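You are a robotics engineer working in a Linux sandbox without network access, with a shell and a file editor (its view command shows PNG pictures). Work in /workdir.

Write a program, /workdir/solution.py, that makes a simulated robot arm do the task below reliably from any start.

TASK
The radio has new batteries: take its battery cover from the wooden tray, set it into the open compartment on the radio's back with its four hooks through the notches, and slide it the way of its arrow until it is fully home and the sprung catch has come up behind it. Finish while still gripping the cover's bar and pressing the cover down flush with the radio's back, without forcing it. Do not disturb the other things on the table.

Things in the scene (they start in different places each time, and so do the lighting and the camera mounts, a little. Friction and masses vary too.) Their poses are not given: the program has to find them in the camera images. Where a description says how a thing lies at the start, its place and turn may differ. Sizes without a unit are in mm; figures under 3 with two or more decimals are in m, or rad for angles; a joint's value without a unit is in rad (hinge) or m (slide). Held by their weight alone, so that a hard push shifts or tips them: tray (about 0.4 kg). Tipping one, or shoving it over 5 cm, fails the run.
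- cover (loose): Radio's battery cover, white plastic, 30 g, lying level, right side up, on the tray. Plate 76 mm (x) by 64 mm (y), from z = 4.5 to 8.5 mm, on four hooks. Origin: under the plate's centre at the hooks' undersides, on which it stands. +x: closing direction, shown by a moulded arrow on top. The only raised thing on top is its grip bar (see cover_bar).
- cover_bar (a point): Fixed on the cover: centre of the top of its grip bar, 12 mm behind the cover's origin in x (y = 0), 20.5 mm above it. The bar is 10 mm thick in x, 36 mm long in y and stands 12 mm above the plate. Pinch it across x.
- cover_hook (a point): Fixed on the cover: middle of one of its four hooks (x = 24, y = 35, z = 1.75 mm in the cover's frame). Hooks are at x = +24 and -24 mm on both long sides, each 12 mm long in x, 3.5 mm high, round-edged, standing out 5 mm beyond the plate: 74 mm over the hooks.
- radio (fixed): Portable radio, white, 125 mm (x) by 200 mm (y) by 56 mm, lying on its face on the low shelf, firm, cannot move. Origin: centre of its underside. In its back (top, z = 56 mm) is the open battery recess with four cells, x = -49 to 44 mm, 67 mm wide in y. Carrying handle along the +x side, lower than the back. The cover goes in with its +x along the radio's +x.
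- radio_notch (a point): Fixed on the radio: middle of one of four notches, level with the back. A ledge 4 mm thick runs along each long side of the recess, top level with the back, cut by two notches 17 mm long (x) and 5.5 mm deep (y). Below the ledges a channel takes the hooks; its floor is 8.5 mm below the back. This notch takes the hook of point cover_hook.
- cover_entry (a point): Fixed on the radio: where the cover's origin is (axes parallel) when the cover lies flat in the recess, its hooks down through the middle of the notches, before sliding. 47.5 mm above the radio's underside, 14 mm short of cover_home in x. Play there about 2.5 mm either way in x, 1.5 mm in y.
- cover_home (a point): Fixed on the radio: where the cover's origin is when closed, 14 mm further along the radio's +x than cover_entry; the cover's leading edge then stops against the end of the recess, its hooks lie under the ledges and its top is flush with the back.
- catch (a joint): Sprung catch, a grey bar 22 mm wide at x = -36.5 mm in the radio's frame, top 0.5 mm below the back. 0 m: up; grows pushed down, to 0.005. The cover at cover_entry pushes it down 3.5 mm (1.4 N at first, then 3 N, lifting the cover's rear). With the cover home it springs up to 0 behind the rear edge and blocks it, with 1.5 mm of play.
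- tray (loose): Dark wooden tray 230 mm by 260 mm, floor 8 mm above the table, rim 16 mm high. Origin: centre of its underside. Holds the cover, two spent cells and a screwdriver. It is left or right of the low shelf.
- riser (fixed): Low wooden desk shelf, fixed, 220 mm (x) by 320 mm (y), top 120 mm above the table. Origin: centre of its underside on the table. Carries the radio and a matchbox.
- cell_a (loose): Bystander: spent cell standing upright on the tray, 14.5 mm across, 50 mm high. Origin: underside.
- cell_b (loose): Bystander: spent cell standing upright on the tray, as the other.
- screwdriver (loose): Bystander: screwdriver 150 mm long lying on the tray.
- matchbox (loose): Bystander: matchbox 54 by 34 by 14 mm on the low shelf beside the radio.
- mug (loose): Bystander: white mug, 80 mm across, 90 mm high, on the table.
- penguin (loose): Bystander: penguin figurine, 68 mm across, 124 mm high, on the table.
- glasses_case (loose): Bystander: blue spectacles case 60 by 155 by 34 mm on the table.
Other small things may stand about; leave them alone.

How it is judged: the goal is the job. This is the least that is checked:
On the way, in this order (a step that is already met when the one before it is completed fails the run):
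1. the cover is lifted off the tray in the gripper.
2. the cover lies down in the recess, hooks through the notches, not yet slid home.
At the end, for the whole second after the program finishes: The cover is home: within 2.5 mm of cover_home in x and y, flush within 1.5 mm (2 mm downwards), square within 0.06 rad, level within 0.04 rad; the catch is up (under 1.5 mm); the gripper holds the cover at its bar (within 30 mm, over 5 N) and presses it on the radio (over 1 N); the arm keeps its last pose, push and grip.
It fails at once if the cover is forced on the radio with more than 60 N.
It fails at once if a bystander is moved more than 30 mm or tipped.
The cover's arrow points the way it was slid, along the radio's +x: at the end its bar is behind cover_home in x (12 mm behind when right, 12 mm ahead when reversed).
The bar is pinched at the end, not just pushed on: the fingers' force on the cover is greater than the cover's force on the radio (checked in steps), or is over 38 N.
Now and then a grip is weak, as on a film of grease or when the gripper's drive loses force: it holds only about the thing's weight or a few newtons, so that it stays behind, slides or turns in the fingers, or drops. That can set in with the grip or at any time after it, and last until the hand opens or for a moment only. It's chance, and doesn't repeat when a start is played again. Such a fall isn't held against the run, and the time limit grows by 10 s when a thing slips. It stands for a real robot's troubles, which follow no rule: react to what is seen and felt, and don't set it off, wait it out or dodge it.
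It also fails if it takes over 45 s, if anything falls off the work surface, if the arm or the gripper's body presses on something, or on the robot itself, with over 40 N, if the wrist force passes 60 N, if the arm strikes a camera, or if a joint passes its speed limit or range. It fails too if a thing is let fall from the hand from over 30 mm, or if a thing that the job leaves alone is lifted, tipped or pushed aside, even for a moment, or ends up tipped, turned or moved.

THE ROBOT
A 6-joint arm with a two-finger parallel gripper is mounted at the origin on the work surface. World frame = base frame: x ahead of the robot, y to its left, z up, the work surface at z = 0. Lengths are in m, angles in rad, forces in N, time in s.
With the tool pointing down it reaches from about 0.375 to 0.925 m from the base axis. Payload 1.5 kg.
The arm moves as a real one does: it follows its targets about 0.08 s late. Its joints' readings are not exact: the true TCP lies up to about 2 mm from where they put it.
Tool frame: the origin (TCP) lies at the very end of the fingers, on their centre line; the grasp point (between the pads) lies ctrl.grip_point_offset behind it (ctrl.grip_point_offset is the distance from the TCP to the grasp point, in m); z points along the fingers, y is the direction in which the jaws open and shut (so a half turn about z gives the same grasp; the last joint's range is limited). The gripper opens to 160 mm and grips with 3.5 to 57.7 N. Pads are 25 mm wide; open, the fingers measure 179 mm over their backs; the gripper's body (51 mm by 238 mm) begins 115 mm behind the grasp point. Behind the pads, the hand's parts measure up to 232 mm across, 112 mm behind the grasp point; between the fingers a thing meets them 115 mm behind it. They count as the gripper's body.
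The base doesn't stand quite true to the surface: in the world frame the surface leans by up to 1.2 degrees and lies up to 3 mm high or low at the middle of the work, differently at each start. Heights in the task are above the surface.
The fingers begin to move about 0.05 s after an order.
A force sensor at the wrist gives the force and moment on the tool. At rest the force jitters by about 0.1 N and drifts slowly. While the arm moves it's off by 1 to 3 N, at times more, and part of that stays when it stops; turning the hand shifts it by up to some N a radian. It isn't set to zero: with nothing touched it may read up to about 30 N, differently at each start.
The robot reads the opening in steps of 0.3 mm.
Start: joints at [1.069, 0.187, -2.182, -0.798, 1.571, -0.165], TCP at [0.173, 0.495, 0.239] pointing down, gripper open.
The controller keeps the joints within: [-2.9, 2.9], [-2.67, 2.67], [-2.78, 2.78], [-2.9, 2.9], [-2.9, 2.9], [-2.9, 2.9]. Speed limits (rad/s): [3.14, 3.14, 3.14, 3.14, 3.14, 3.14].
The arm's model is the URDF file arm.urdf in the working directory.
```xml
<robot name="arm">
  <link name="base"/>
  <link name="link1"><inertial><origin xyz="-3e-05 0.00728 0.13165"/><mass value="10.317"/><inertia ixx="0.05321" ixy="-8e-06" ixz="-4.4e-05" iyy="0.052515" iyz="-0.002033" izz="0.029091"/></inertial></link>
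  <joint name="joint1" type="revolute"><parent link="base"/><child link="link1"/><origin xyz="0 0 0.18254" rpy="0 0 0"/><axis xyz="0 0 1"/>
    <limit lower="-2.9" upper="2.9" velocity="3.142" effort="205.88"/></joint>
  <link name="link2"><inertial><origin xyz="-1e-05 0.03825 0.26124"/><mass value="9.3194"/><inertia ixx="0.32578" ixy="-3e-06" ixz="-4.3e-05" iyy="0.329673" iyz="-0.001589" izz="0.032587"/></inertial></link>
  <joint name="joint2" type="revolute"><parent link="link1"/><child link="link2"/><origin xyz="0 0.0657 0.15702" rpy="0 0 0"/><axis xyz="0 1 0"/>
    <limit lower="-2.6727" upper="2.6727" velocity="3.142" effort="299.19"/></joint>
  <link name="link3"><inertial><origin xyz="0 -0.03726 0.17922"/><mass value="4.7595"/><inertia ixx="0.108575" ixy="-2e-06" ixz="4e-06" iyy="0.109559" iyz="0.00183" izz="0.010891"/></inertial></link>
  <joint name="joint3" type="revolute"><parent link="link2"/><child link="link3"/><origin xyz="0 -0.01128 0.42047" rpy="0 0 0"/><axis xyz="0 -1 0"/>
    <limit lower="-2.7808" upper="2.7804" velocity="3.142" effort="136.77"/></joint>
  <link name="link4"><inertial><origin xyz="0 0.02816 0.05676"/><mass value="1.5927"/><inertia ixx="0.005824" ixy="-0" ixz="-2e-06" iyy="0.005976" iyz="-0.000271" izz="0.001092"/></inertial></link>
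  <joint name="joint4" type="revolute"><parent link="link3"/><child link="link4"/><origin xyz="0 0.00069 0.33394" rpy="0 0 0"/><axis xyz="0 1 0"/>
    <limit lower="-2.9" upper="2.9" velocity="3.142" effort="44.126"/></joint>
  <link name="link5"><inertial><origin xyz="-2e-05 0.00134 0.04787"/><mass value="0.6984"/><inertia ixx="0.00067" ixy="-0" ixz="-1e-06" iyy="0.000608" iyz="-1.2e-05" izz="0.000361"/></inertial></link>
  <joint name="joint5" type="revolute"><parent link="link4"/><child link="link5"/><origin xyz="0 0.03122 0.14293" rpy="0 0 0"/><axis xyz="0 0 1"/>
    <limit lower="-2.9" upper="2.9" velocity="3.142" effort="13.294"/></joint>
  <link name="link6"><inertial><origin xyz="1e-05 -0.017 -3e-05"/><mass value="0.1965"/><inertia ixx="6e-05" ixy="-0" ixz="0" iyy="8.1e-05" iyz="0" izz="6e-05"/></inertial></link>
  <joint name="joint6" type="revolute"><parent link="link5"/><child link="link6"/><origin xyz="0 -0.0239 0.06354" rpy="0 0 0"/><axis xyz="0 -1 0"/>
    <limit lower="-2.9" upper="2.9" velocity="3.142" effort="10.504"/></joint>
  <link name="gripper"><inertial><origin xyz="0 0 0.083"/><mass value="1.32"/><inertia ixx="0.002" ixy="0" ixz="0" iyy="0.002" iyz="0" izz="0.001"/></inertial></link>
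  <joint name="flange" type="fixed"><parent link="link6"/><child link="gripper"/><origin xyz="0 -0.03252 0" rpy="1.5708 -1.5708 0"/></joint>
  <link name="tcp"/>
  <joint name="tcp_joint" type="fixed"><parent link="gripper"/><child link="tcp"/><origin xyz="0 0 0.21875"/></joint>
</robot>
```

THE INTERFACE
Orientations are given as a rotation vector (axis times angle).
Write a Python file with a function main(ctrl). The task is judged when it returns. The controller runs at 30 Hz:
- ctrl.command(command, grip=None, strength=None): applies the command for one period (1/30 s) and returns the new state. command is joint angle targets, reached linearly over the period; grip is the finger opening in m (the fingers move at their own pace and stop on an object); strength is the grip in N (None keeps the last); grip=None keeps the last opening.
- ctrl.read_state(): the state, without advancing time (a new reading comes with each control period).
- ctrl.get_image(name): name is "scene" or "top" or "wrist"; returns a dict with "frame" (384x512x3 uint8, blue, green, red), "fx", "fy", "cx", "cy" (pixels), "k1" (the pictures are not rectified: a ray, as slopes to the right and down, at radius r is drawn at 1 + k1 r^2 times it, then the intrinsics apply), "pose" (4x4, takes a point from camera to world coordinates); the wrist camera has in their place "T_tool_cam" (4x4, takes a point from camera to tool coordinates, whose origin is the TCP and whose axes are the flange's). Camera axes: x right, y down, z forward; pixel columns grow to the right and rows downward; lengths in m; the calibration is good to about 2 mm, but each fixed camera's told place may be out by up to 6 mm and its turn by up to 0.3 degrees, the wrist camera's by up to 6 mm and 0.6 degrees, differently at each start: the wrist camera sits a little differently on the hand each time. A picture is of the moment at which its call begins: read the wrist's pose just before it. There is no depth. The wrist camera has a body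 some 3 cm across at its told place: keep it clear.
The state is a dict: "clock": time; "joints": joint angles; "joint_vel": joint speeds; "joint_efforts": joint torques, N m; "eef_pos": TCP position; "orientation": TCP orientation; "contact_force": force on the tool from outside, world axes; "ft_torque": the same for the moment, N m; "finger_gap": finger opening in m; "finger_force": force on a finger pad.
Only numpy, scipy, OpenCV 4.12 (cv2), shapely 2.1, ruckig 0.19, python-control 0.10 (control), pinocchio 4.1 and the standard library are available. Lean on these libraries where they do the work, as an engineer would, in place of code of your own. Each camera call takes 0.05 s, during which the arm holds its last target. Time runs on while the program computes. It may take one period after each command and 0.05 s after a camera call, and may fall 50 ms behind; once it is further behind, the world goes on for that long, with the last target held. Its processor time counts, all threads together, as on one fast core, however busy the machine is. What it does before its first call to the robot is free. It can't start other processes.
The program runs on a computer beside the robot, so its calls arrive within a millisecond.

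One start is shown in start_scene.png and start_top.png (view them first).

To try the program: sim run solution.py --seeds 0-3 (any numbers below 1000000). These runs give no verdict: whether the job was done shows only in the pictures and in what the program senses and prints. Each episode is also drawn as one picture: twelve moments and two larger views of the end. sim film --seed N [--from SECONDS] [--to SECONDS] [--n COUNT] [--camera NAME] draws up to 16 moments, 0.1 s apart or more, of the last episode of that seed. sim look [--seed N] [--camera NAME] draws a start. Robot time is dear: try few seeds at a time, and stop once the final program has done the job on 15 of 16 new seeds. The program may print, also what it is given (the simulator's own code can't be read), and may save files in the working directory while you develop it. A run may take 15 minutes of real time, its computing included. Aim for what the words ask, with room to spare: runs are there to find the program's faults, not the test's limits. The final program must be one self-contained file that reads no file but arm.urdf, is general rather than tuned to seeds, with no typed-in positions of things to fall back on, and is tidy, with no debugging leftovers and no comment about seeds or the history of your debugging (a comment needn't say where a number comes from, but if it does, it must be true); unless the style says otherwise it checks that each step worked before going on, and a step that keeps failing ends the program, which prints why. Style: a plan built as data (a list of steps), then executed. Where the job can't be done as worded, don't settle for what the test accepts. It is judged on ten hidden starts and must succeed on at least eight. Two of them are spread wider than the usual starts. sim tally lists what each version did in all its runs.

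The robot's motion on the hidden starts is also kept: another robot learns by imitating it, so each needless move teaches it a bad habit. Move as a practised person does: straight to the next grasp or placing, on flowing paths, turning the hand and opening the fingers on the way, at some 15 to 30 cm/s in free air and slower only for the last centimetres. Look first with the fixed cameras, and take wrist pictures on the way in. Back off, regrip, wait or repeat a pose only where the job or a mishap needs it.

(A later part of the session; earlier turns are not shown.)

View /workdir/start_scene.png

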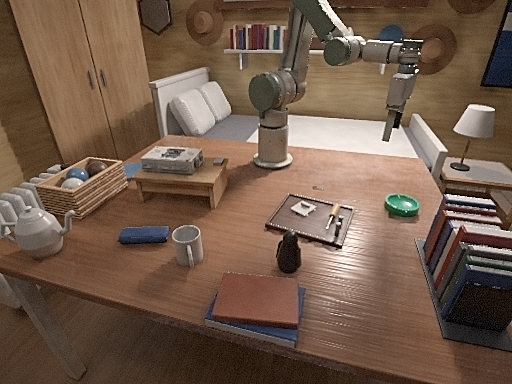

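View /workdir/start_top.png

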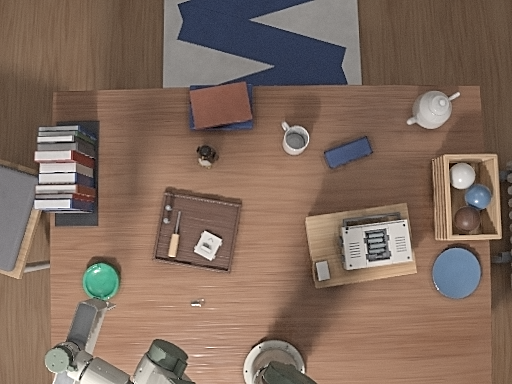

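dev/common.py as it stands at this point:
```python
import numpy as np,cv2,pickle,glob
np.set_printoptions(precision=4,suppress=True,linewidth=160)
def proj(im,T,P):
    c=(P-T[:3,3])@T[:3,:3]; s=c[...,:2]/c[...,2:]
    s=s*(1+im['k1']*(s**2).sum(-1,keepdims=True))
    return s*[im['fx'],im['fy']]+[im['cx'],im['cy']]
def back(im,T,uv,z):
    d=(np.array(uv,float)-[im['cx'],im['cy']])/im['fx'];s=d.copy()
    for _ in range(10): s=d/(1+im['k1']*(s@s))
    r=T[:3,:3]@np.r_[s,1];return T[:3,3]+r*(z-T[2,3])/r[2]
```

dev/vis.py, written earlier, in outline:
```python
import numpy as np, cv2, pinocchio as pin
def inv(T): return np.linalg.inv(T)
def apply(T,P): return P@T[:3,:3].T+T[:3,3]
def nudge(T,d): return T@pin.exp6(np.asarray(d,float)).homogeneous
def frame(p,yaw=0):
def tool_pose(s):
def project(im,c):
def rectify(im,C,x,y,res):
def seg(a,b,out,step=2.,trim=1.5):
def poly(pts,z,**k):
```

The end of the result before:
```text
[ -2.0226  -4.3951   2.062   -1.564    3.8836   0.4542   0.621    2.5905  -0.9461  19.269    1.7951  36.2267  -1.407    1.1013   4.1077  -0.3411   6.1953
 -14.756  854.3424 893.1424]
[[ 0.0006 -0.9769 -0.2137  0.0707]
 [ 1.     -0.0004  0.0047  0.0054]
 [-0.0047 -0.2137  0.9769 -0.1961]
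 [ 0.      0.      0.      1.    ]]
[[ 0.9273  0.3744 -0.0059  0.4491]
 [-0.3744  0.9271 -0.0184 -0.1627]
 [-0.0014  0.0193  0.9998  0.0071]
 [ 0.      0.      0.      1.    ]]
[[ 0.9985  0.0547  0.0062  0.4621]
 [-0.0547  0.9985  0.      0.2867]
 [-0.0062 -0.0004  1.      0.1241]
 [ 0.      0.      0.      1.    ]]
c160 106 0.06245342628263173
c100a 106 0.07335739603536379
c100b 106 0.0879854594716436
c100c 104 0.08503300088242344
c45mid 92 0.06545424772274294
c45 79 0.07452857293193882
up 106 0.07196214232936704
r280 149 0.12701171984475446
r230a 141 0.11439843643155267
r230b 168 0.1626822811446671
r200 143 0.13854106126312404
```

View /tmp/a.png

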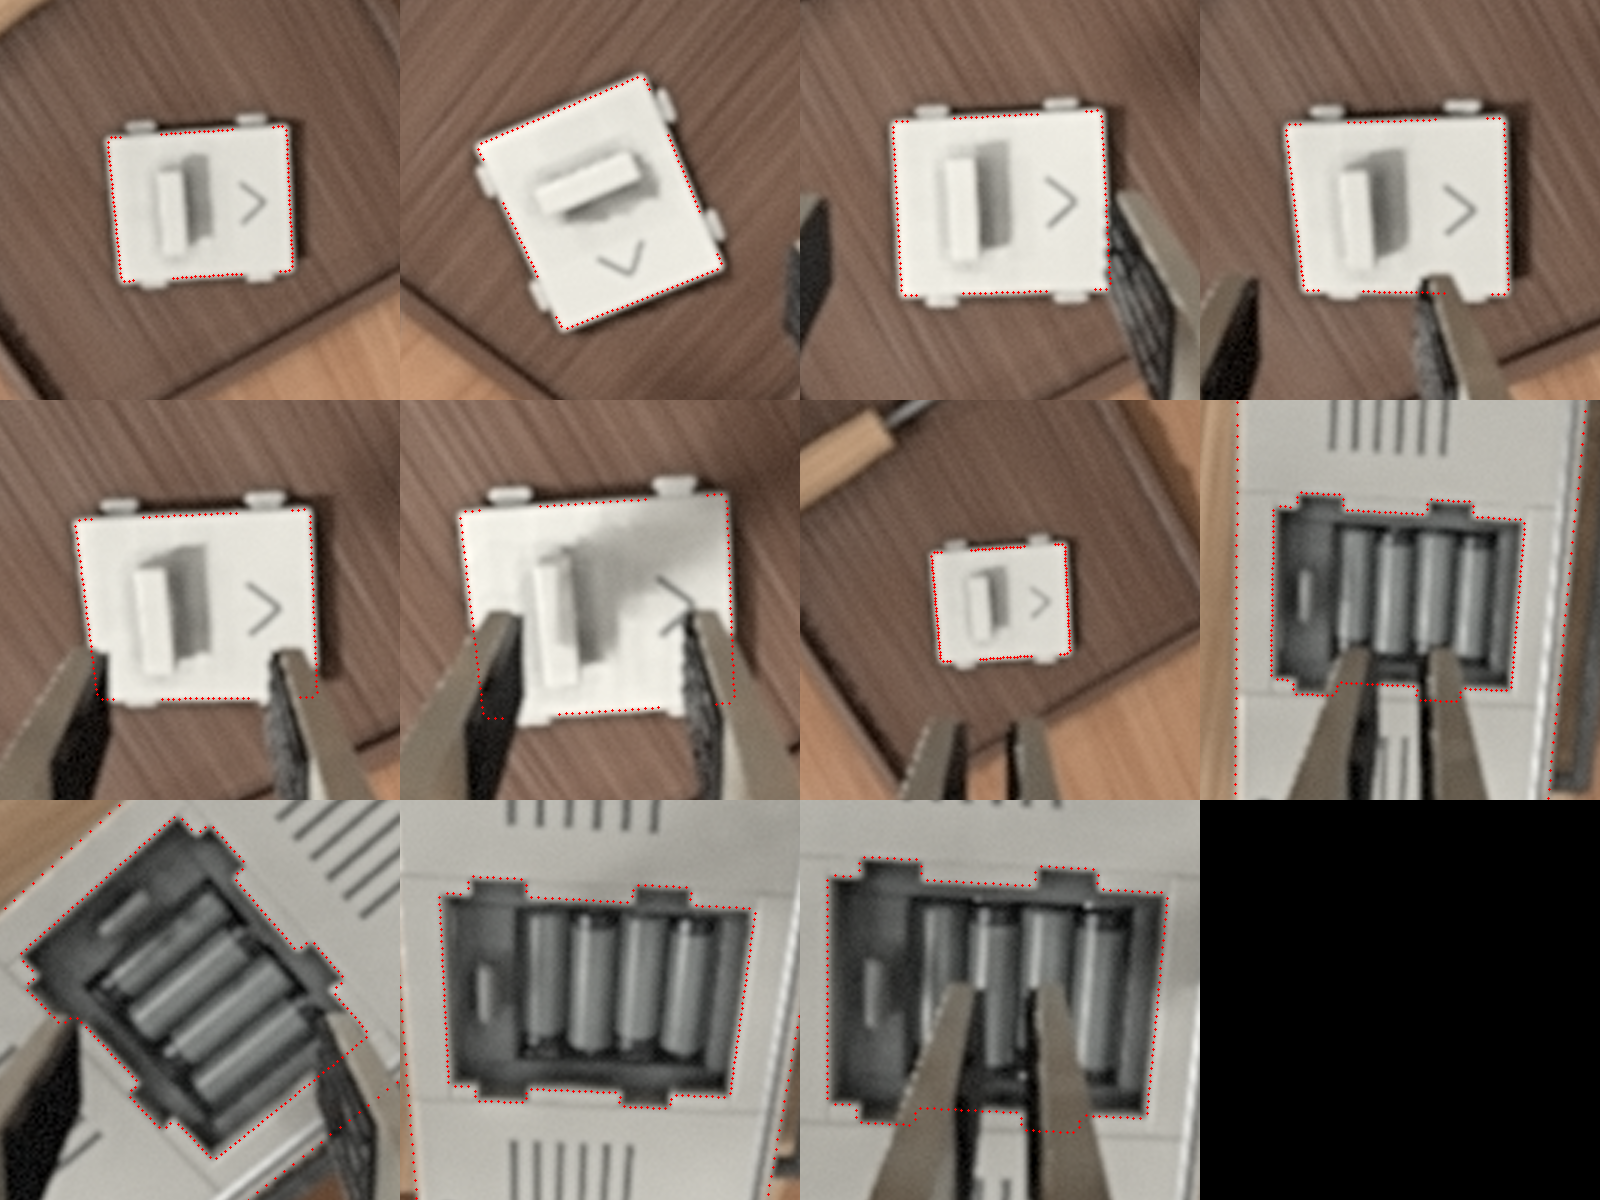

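```bash
cd /workdir; cat > dev/cal2.py <<'E'
import sys;sys.path.insert(0,'dev')
from common import *
from vis import *
from scipy.optimize import least_squares
top,pics,log=pickle.load(open('data/p1.pkl','rb'))
P={p[0]:p for p in pics}
CE=np.vstack([poly([(-38,32),(-38,-32)],8.5),poly([(38,-32),(38,32)],8.5)]+[poly([(a*s,-32*s),(b*s,-32*s)],8.5) for s in(1,-1) for a,b in((-38,-31),(-17,17),(31,38))])
side=[(-49,33.5),(-40.5,33.5),(-40.5,39),(-23.5,39),(-23.5,33.5),(7.5,33.5),(7.5,39),(24.5,39),(24.5,33.5),(44,33.5)]
RE=poly(side+[(x,-y) for x,y in side[::-1]]+side[:1],56)
X0=pickle.load(open('data/cal.pkl','rb'))
def unp(x): return [nudge(X0[i],x[6*i:6*i+6]) for i in range(3)]
cv=['c160','c100a','c100b','c100c','c45mid','c45','up'];rv=['r280','r230a','r230b','r200']
def views(x):
    cam,c,r=unp(x);V=[]
    for t in cv+rv:
        C=inv(tool_pose(P[t][1])@cam)@(c if t in cv else r);E=(CE if t in cv else RE).copy()
        f=((inv(C)[:3,3]-E[:,:3])*E[:,6:9]).sum(1)>0
        E[f,2]-=x[20+(t in rv)]
        V.append((t,C,E))
    return V
for g in(1,2.2,4,3):
  x=np.zeros(22)
  for reach in(3,2,2):
    obs=[]
    for t,C,E in views(x):
        im=P[t][2];uv,n,off,ok,b=measure(im,255*(im['frame'][...,0].astype(np.float32)/255)**g,C,E,reach,8)
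        obs.append((ok,n[ok],(uv+n*off[:,None])[ok]))
    def res(x,split=False):
        r=[((m-project(P[t][2],apply(C,E[ok,:3])))*n).sum(1)-x[18+(t in rv)] for (t,C,E),(ok,n,m) in zip(views(x),obs)]
        return r if split else np.concatenate(r)
    x=least_squares(res,x,loss='cauchy',f_scale=.25,x_scale='jac').x
  print(g,x[18:20],x[20:]*1e3,[T[:3,2:].T.ravel() for T in unp(x)],sep='\n');print(np.array([np.median(abs(r)) for r in res(x,True)]))
pickle.dump(unp(x),open('data/cal2.pkl','wb'))
V={v[0]:v for v in views(x)}
R=[rectify(P[t][2],V[t][1]@frame([0,0,.056]),(-.07,.09),(-.11,.11),.0002) for t in('r200','r230b')]
a=np.hstack(R)
cv2.imwrite('/tmp/a.png',a);pickle.dump(R,open('/tmp/R.pkl','wb'))
cv2.imwrite('/tmp/b.png',np.hstack([rectify(P[t][2],V[t][1]@frame([0,0,.0085]),(-.05,.05),(-.05,.05),.0002) for t in('c100a','c100b','c100c')]))
E
python3 dev/cal2.py
```

View /tmp/a.png

View /tmp/b.png

```text
1
[0.823  0.8615]
[0.1997 1.8529]
[array([-0.2136,  0.0046,  0.9769,  0.0707,  0.0055, -0.1957]), array([-0.0069, -0.0196,  0.9998,  0.4491, -0.1626,  0.007 ]), array([0.0079, 0.0143, 0.9999, 0.462 , 0.286 , 0.1253])]
[0.0575 0.0678 0.1002 0.0843 0.0654 0.0675 0.0685 0.1062 0.1149 0.153  0.1347]
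2.2
[0.2799 0.4421]
[-0.1735  1.3733]
[array([-0.2131,  0.0053,  0.977 ,  0.0705,  0.0053, -0.1957]), array([-0.0077, -0.0178,  0.9998,  0.449 , -0.1627,  0.0073]), array([0.0068, 0.0089, 0.9999, 0.4621, 0.2861, 0.1251])]
[0.0805 0.0588 0.1032 0.0837 0.0696 0.086  0.0746 0.0966 0.0898 0.1204 0.1248]
4
[-0.1397  0.0273]
[-0.0426  1.1821]
[array([-0.213 ,  0.0055,  0.977 ,  0.0705,  0.0052, -0.1958]), array([-0.0084, -0.0168,  0.9998,  0.4489, -0.1627,  0.0074]), array([0.0099, 0.0061, 0.9999, 0.4618, 0.2861, 0.1248])]
[0.0736 0.0486 0.097  0.0773 0.0712 0.0644 0.0797 0.0991 0.0889 0.1067 0.0973]
3
[0.0468 0.2333]
[-0.0773  1.2226]
[array([-0.213 ,  0.0054,  0.977 ,  0.0704,  0.0052, -0.1958]), array([-0.0078, -0.0182,  0.9998,  0.449 , -0.1627,  0.0074]), array([0.0076, 0.0067, 0.9999, 0.462 , 0.2861, 0.125 ])]
[0.0671 0.0441 0.0871 0.0781 0.0688 0.0616 0.0619 0.1058 0.0971 0.113  0.1146]
```

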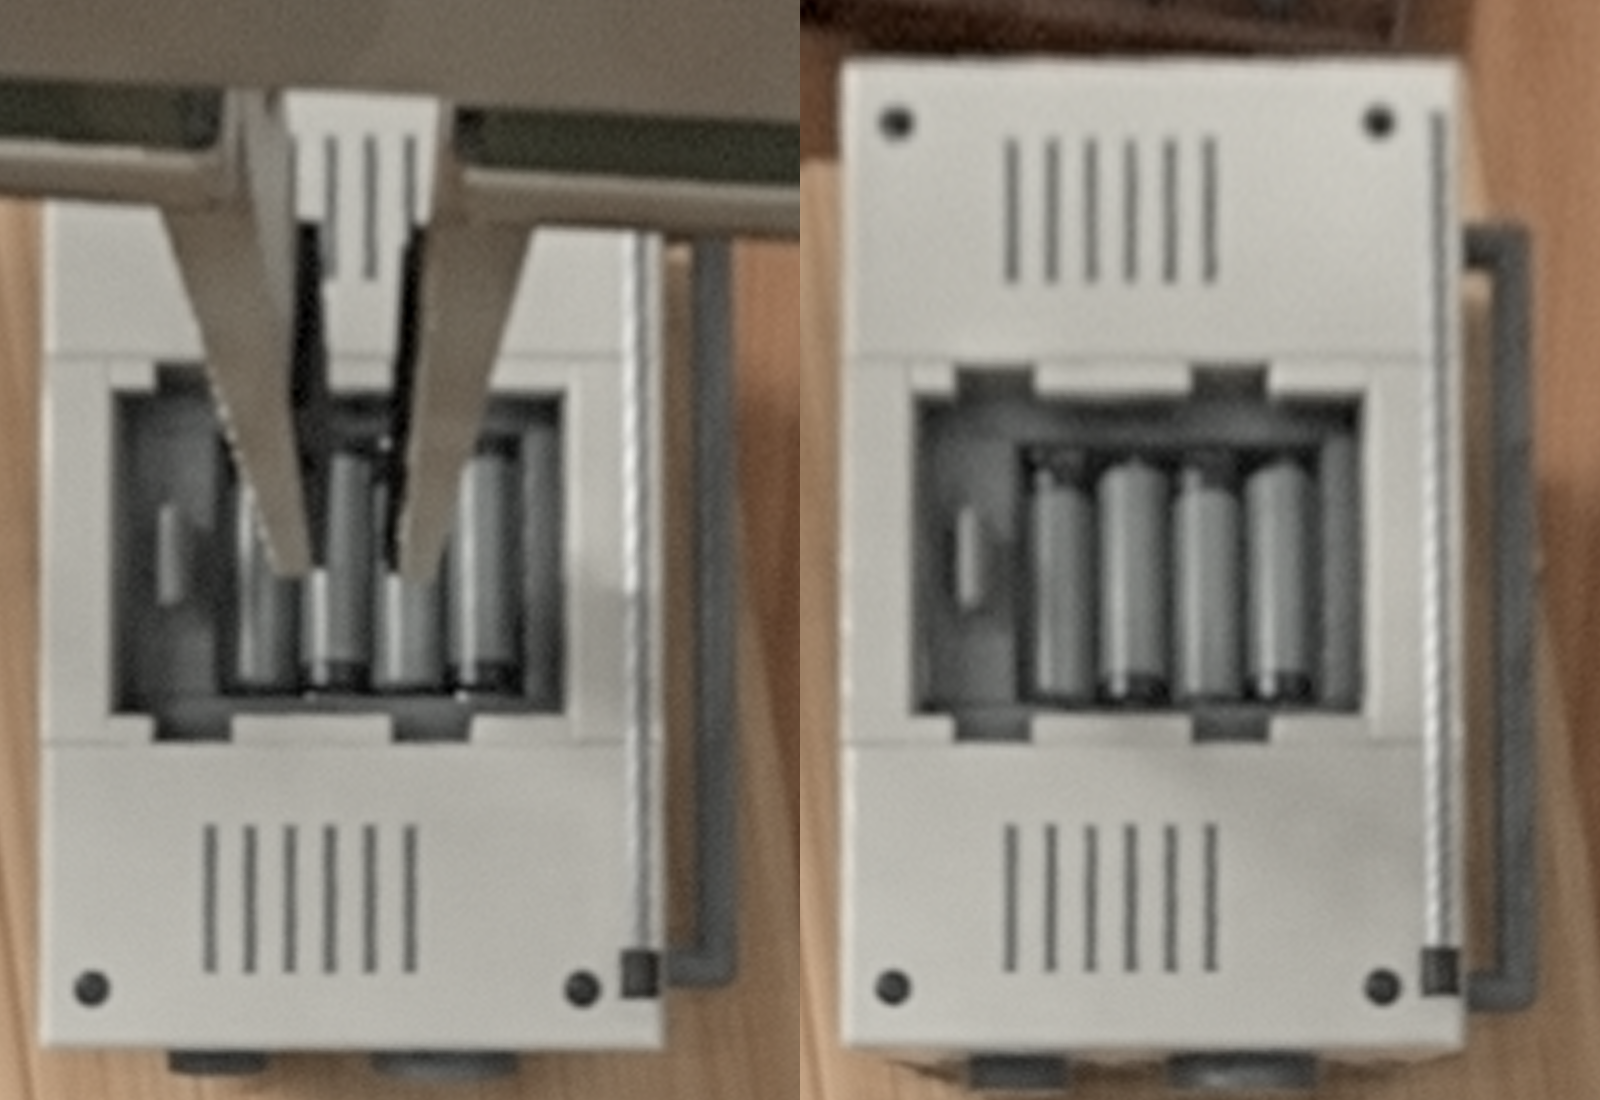

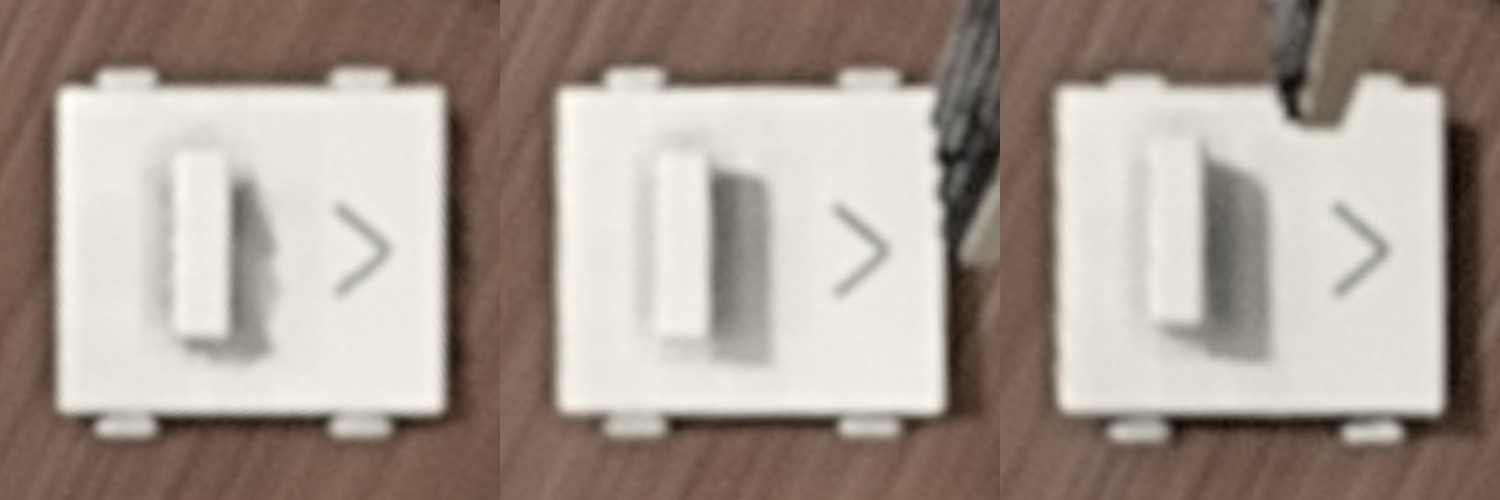

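```bash
cd /workdir; cat >> dev/vis.py <<'E'
def ridge(im,F,C,E,reach,thr=4):
    c=apply(C,E[:,:3]);uv=project(im,c)
    t=project(im,c+1e-4*E[:,3:6]@C[:3,:3].T)-uv;t/=np.linalg.norm(t,axis=1,keepdims=True)
    n=t[:,::-1]*[1,-1]
    k=np.arange(-reach-2,reach+2.1,.5)
    g=(uv[:,None]+k[None,:,None]*n[:,None])
    p=sum(cv2.remap(F,(g+a*t[:,None]).astype(np.float32),None,cv2.INTER_CUBIC) for a in(-1,0,1))/3
    d=(p[:,:-6]+p[:,6:])/2-p[:,3:-3];k=k[3:-3]
    i=d[:,1:-1].argmax(1)+1;r=np.arange(len(d));a,b,cc=d[r,i-1],d[r,i],d[r,i+1]
    ok=(b>thr)&(b>=a)&(b>=cc)
    return uv,n,k[i]+.25*(a-cc)/np.minimum(a-2*b+cc,-1e-6),ok,b
E
cat > dev/cal3.py <<'E'
exec(open('dev/cal2.py').read().split('def views')[0].replace('cal.pkl','cal2.pkl'))
def circ(x,y,r):
    a=np.arange(12)*np.pi/6;c,s=np.cos(a),np.sin(a);z=0*a
    return np.c_[(x+r*c)*MM,(y+r*s)*MM,z+.056,-s,c,z,-c,-s,z]
def views(x):
    cam,c,r=unp(x);V=[];g=x[22:]*1e3
    for t in cv+rv:
        C=inv(tool_pose(P[t][1])@cam)@(c if t in cv else r);E=(CE if t in cv else RE).copy()
        f=((inv(C)[:3,3]-E[:,:3])*E[:,6:9]).sum(1)>0
        E[f,2]-=x[20+(t in rv)]
        V.append((t,C,E,measure,x[18+(t in rv)]))
        if t in rv:
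            V.append((t,C,np.vstack([seg((-28+g[0]+(8+g[1])*i,57*s,56),(-28+g[0]+(8+g[1])*i,83*s,56),(1,0,0),4) for i in range(6) for s in(1,-1)]),ridge,0))
            V.append((t,C,np.vstack([circ(a,s*(87+g[2]),3.3+g[5]) for a in(-51.5+g[3],46.5+g[4]) for s in(1,-1)]),measure,0))
            a,b=62.5+g[6],100+g[7]
            O=poly([(-a,b),(-a,-b),(a,-b)],56,step=4.1,trim=5);O=np.vstack([O,poly([(a,b),(-a,b)],56,step=4.1,trim=5)])
            V.append((t,C,O,measure,0))
        else:
            V.append((t,C,np.vstack([seg((28+g[8],0,8.5),(17.5+g[9],9*s,8.5),(1,0,0),2,2) for s in(1,-1)]),ridge,0))
    return V
x=np.zeros(32)
for reach in(3,2,2):
    obs=[]
    for t,C,E,m,_ in views(x):
        im=P[t][2];uv,n,off,ok,b=m(im,255*(im['frame'][...,0].astype(np.float32)/255)**3,C,E,reach,8)
        obs.append((ok,n[ok],(uv+n*off[:,None])[ok]))
    def res(x,split=False):
        r=[((m-project(P[t][2],apply(C,E[ok,:3])))*n).sum(1)-b for (t,C,E,_,b),(ok,n,m) in zip(views(x),obs)]
        return r if split else np.concatenate(r)
    x=least_squares(res,x,loss='cauchy',f_scale=.25,x_scale='jac').x
print(x[18:20],x[20:]*1e3,*[T[:3,2:].T.ravel() for T in unp(x)],sep='\n');print(np.array([(len(r),np.median(abs(r))) for r in res(x,True)]).T)
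pickle.dump(unp(x),open('data/cal3.pkl','wb'))
cam=unp(x)[0];O=[]
for t in('start','c100a','c45','up'):
    im=P[t][2];g=P[t][1]['finger_gap']/2*1e3
    E=np.vstack([seg(a,b,(0,0,1),2,0) for s in(g,-g) for a,b in[((-12.5,s,0),(12.5,s,0)),((-12.5,s,0),(-12.5,s,-50)),((12.5,s,0),(12.5,s,-50)),((12.5,s,-50),(-12.5,s,-50))]])
    a=cv2.resize(im['frame'],None,fx=4,fy=4,interpolation=cv2.INTER_CUBIC)
    for u in project(im,apply(inv(cam),E[:,:3])): cv2.circle(a,tuple(((u+.5)*4-.5).round().astype(int)),1,(0,0,255),-1)
    O.append(a[820:1280,200:1800])
cv2.imwrite('/tmp/a.png',np.vstack(O))
E
python3 dev/cal3.py
```

View /tmp/a.png

```text
Traceback (most recent call last):
  File "/workdir/dev/cal3.py", line 30, in <module>
    x=least_squares(res,x,loss='cauchy',f_scale=.25,x_scale='jac').x
      ~~~~~~~~~~~~~^^^^^^^^^^^^^^^^^^^^^^^^^^^^^^^^^^^^^^^^^^^^^^^
  File "/workdir/dev/cal3.py", line 28, in res
    r=[((m-project(P[t][2],apply(C,E[ok,:3])))*n).sum(1)-b for (t,C,E,_,b),(ok,n,m) in zip(views(x),obs)]
                                   ~^^^^^^^
IndexError: boolean index did not match indexed array along axis 0; size of axis is 91 but size of corresponding boolean axis is 105
```

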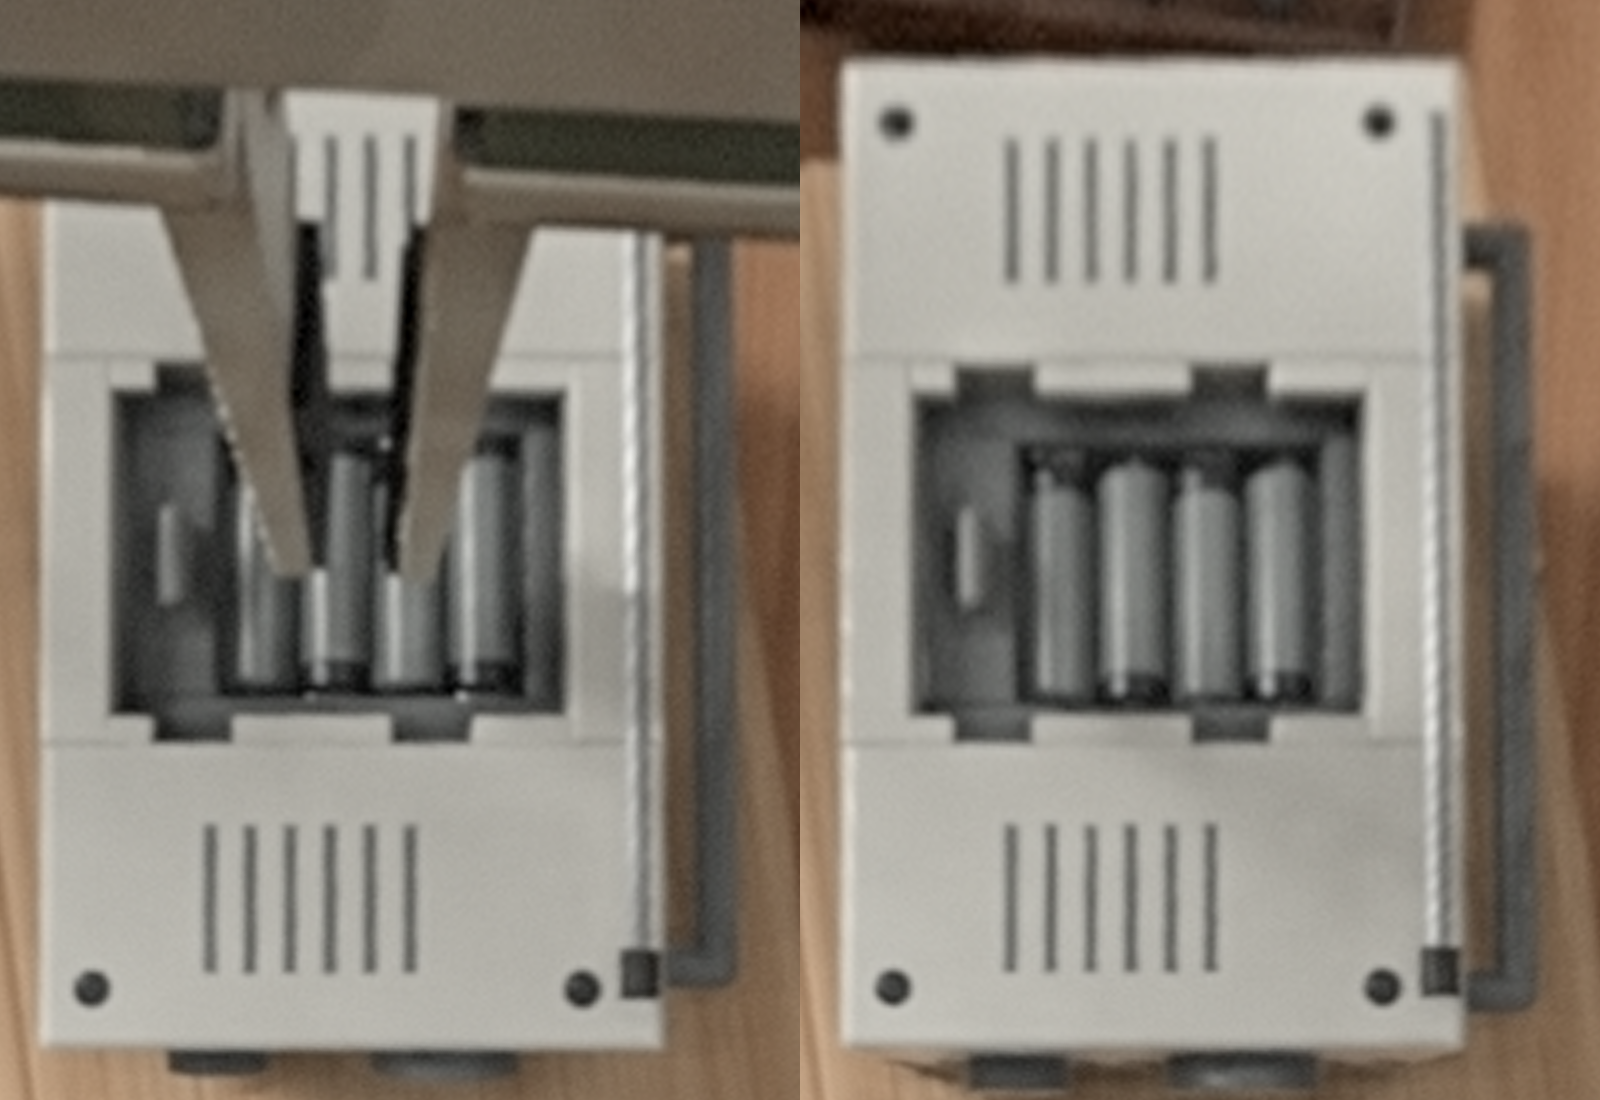

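```bash
cd /workdir; python3 - <<'E'
s=open('dev/cal3.py').read()
s=s.replace("a,b=62.5+g[6],100+g[7]","a,b=62.5,100").replace("            V.append((t,C,O,measure,0))","            O[:,:3]+=O[:,6:9]*np.array([g[6],g[7],0])*MM;V.append((t,C,O,measure,0))")
s=s.replace("seg((28+g[8],0,8.5),(17.5+g[9],9*s,8.5),(1,0,0),2,2)","seg((28,0,8.5),(17.5,9*s,8.5),(1,0,0),2,2)+np.r_[g[8]*MM,[0]*8]").replace("np.zeros(32)","np.zeros(31)")
open('dev/cal3.py','w').write(s)
E
python3 dev/cal3.py
```

View /tmp/a.png

```text
[0.0612 0.2469]
[ 0.3018 -0.0903  0.0932 -0.0104  0.7822  0.062  -0.0417  0.5171 -0.5326 -0.6094 -0.5873]
[-0.2132  0.006   0.977   0.0705  0.005  -0.1962]
[-0.0085 -0.0202  0.9998  0.449  -0.1627  0.0076]
[ 0.0036 -0.0072  1.      0.4622  0.2869  0.1243]
[[106.      10.     106.      10.     106.      10.     102.      10.      89.      10.      78.      10.     106.      10.     148.      54.      48.
   88.     149.      52.      48.      93.     168.      72.      48.     105.     144.      59.      25.      70.    ]
 [  0.0736   0.0511   0.0392   0.1469   0.0998   0.0906   0.0856   0.0456   0.064    0.0107   0.0733   0.0479   0.0737   0.0417   0.0941   0.0897   0.1562
    0.1034   0.106    0.0529   0.1046   0.1461   0.1196   0.0656   0.1667   0.1287   0.107    0.2141   0.1514   0.1489]]
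```

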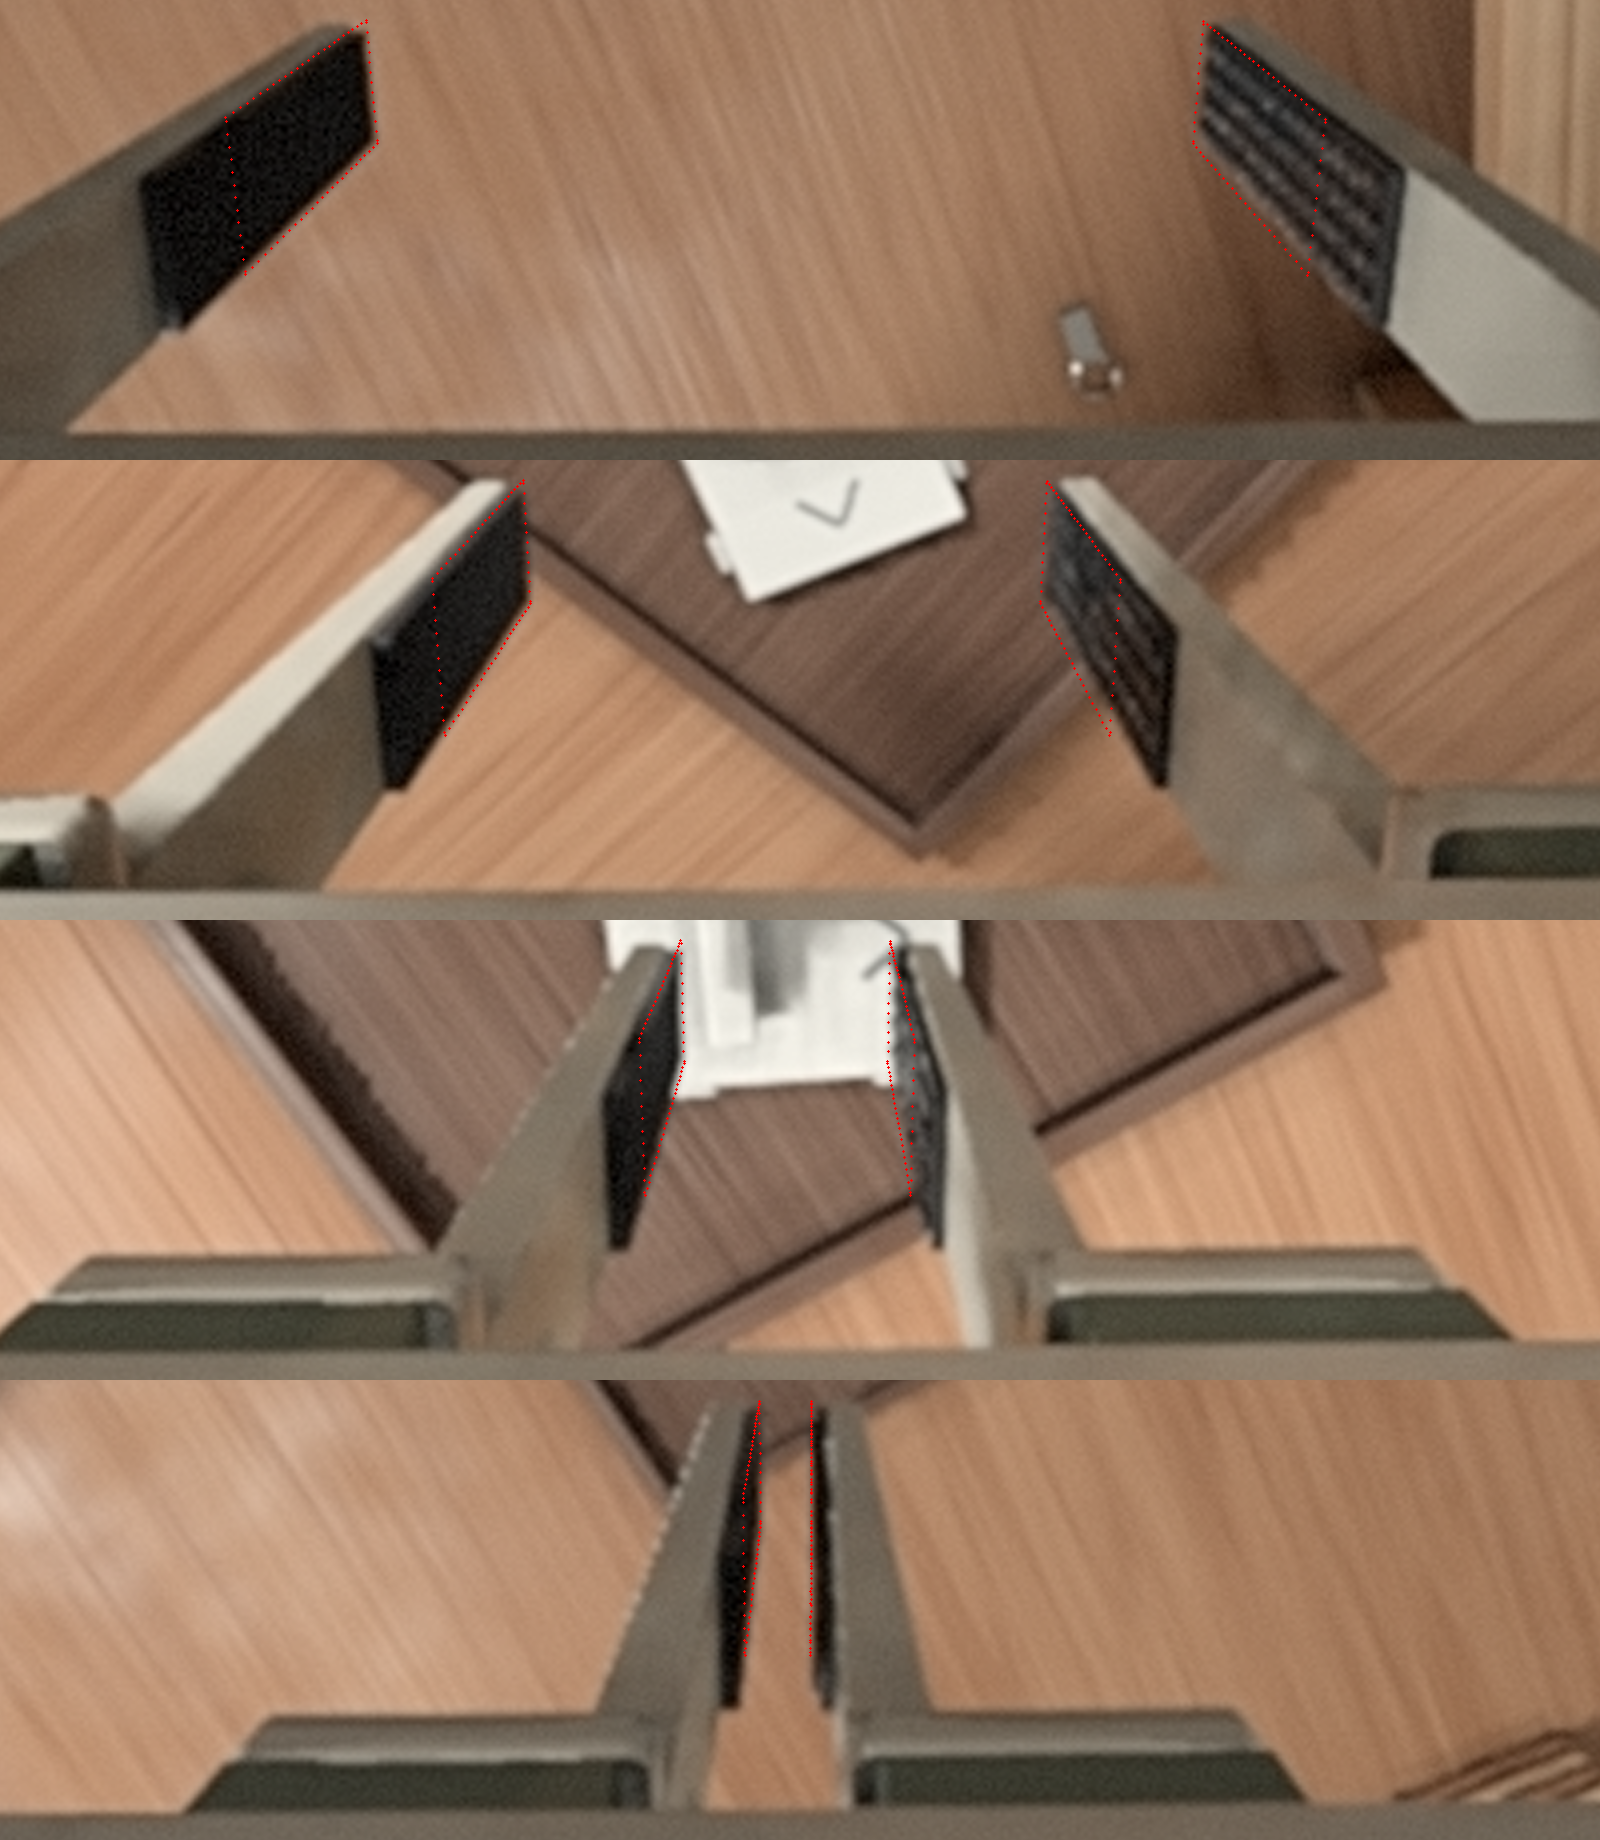

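```bash
cd /workdir; cat > dev/cal4.py <<'E'
import sys;sys.path.insert(0,'dev')
from common import *
from vis import *
from scipy.optimize import least_squares
top,pics,log=pickle.load(open('data/p1.pkl','rb'))
P={p[0]:p for p in pics}
cam=pickle.load(open('data/cal3.pkl','rb'))[0];C=inv(cam)
T=['start','via','c160','c100a','c100b','c100c','c45','r230a','r230b']
def E(kind,s,g,x):
    y=s*g
    e={'tip':seg((-9,y,-1),(9,y,-1),(0,0,-1),1.5,0),'far':seg((-12,y,-6),(-12,y,-60),(1,0,0),3,0),'near':seg((11,y,-6),(11,y,-60),(-1,0,0),3,0),'base':seg((-9,y,-66),(9,y,-66),(0,0,1),1.5,0)}[kind]
    e[:,1]+=s*x[0]*MM;e[:,:3]+=e[:,6:9]*x[1]*MM;return e
for kind in('tip','far','near','base'):
  for s in(-1,1):
    x=np.zeros(2)
    for reach in(4,3,2):
        obs=[]
        for t in T:
            im=P[t][2];g=P[t][1]['finger_gap']*500
            uv,n,off,ok,b=measure(im,255*(im['frame'][...,2].astype(np.float32)/255)**1,C,E(kind,s,g,x),reach,6)
            obs.append((im,g,ok,n[ok],(uv+n*off[:,None])[ok]))
        f=lambda x:[((m-project(im,apply(C,E(kind,s,g,x)[ok,:3])))*n).sum(1) for im,g,ok,n,m in obs]
        x=least_squares(lambda x:np.concatenate(f(x)),x,loss='cauchy',f_scale=.3).x
    print(kind,s,x,[(len(r),round(float(np.median(r)),2)) for r in f(x)])
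E
python3 dev/cal4.py
```

```text
tip -1 [ 0.3566 -0.5743] [(13, 0.07), (13, -0.17), (13, 0.08), (13, -0.05), (13, -0.14), (13, -0.07), (13, 0.3), (13, 0.11), (13, -0.01)]
tip 1 [ 0.9946 -0.7647] [(13, -0.04), (13, -0.22), (13, 0.08), (13, -0.32), (13, 0.22), (10, 0.01), (13, 0.12), (11, -0.4), (13, 0.1)]
far -1 [0.1214 0.3259] [(19, 0.05), (19, -0.15), (19, 0.12), (19, 0.16), (18, -0.18), (19, -0.01), (19, -0.07), (19, 0.16), (19, -0.38)]
far 1 [0.667  2.5095] [(17, 0.84), (19, -0.47), (19, -0.28), (19, 0.45), (19, 0.21), (13, -0.13), (19, -0.22), (19, 0.02), (19, -0.4)]
near -1 [2.6014 0.3713] [(19, -0.1), (19, 0.23), (19, 0.0), (19, -1.52), (19, 0.04), (19, 0.07), (19, -0.03), (19, -0.46), (19, 0.02)]
near 1 [ 2.4054 -1.2144] [(19, 0.01), (19, 0.06), (19, -0.05), (19, 0.19), (19, 0.13), (19, -0.06), (19, -0.03), (19, 0.07), (19, -0.01)]
base -1 [3.1819 3.6799] [(9, 0.08), (10, 0.15), (13, -0.01), (4, -2.11), (13, -1.17), (13, 0.17), (13, 0.05), (13, -0.54), (13, 0.44)]
base 1 [ 0.6411 -0.5446] [(6, -0.27), (7, 0.39), (10, -0.14), (5, 0.96), (7, 0.45), (8, -0.09), (9, -0.27), (5, 1.05), (6, 0.38)]
```

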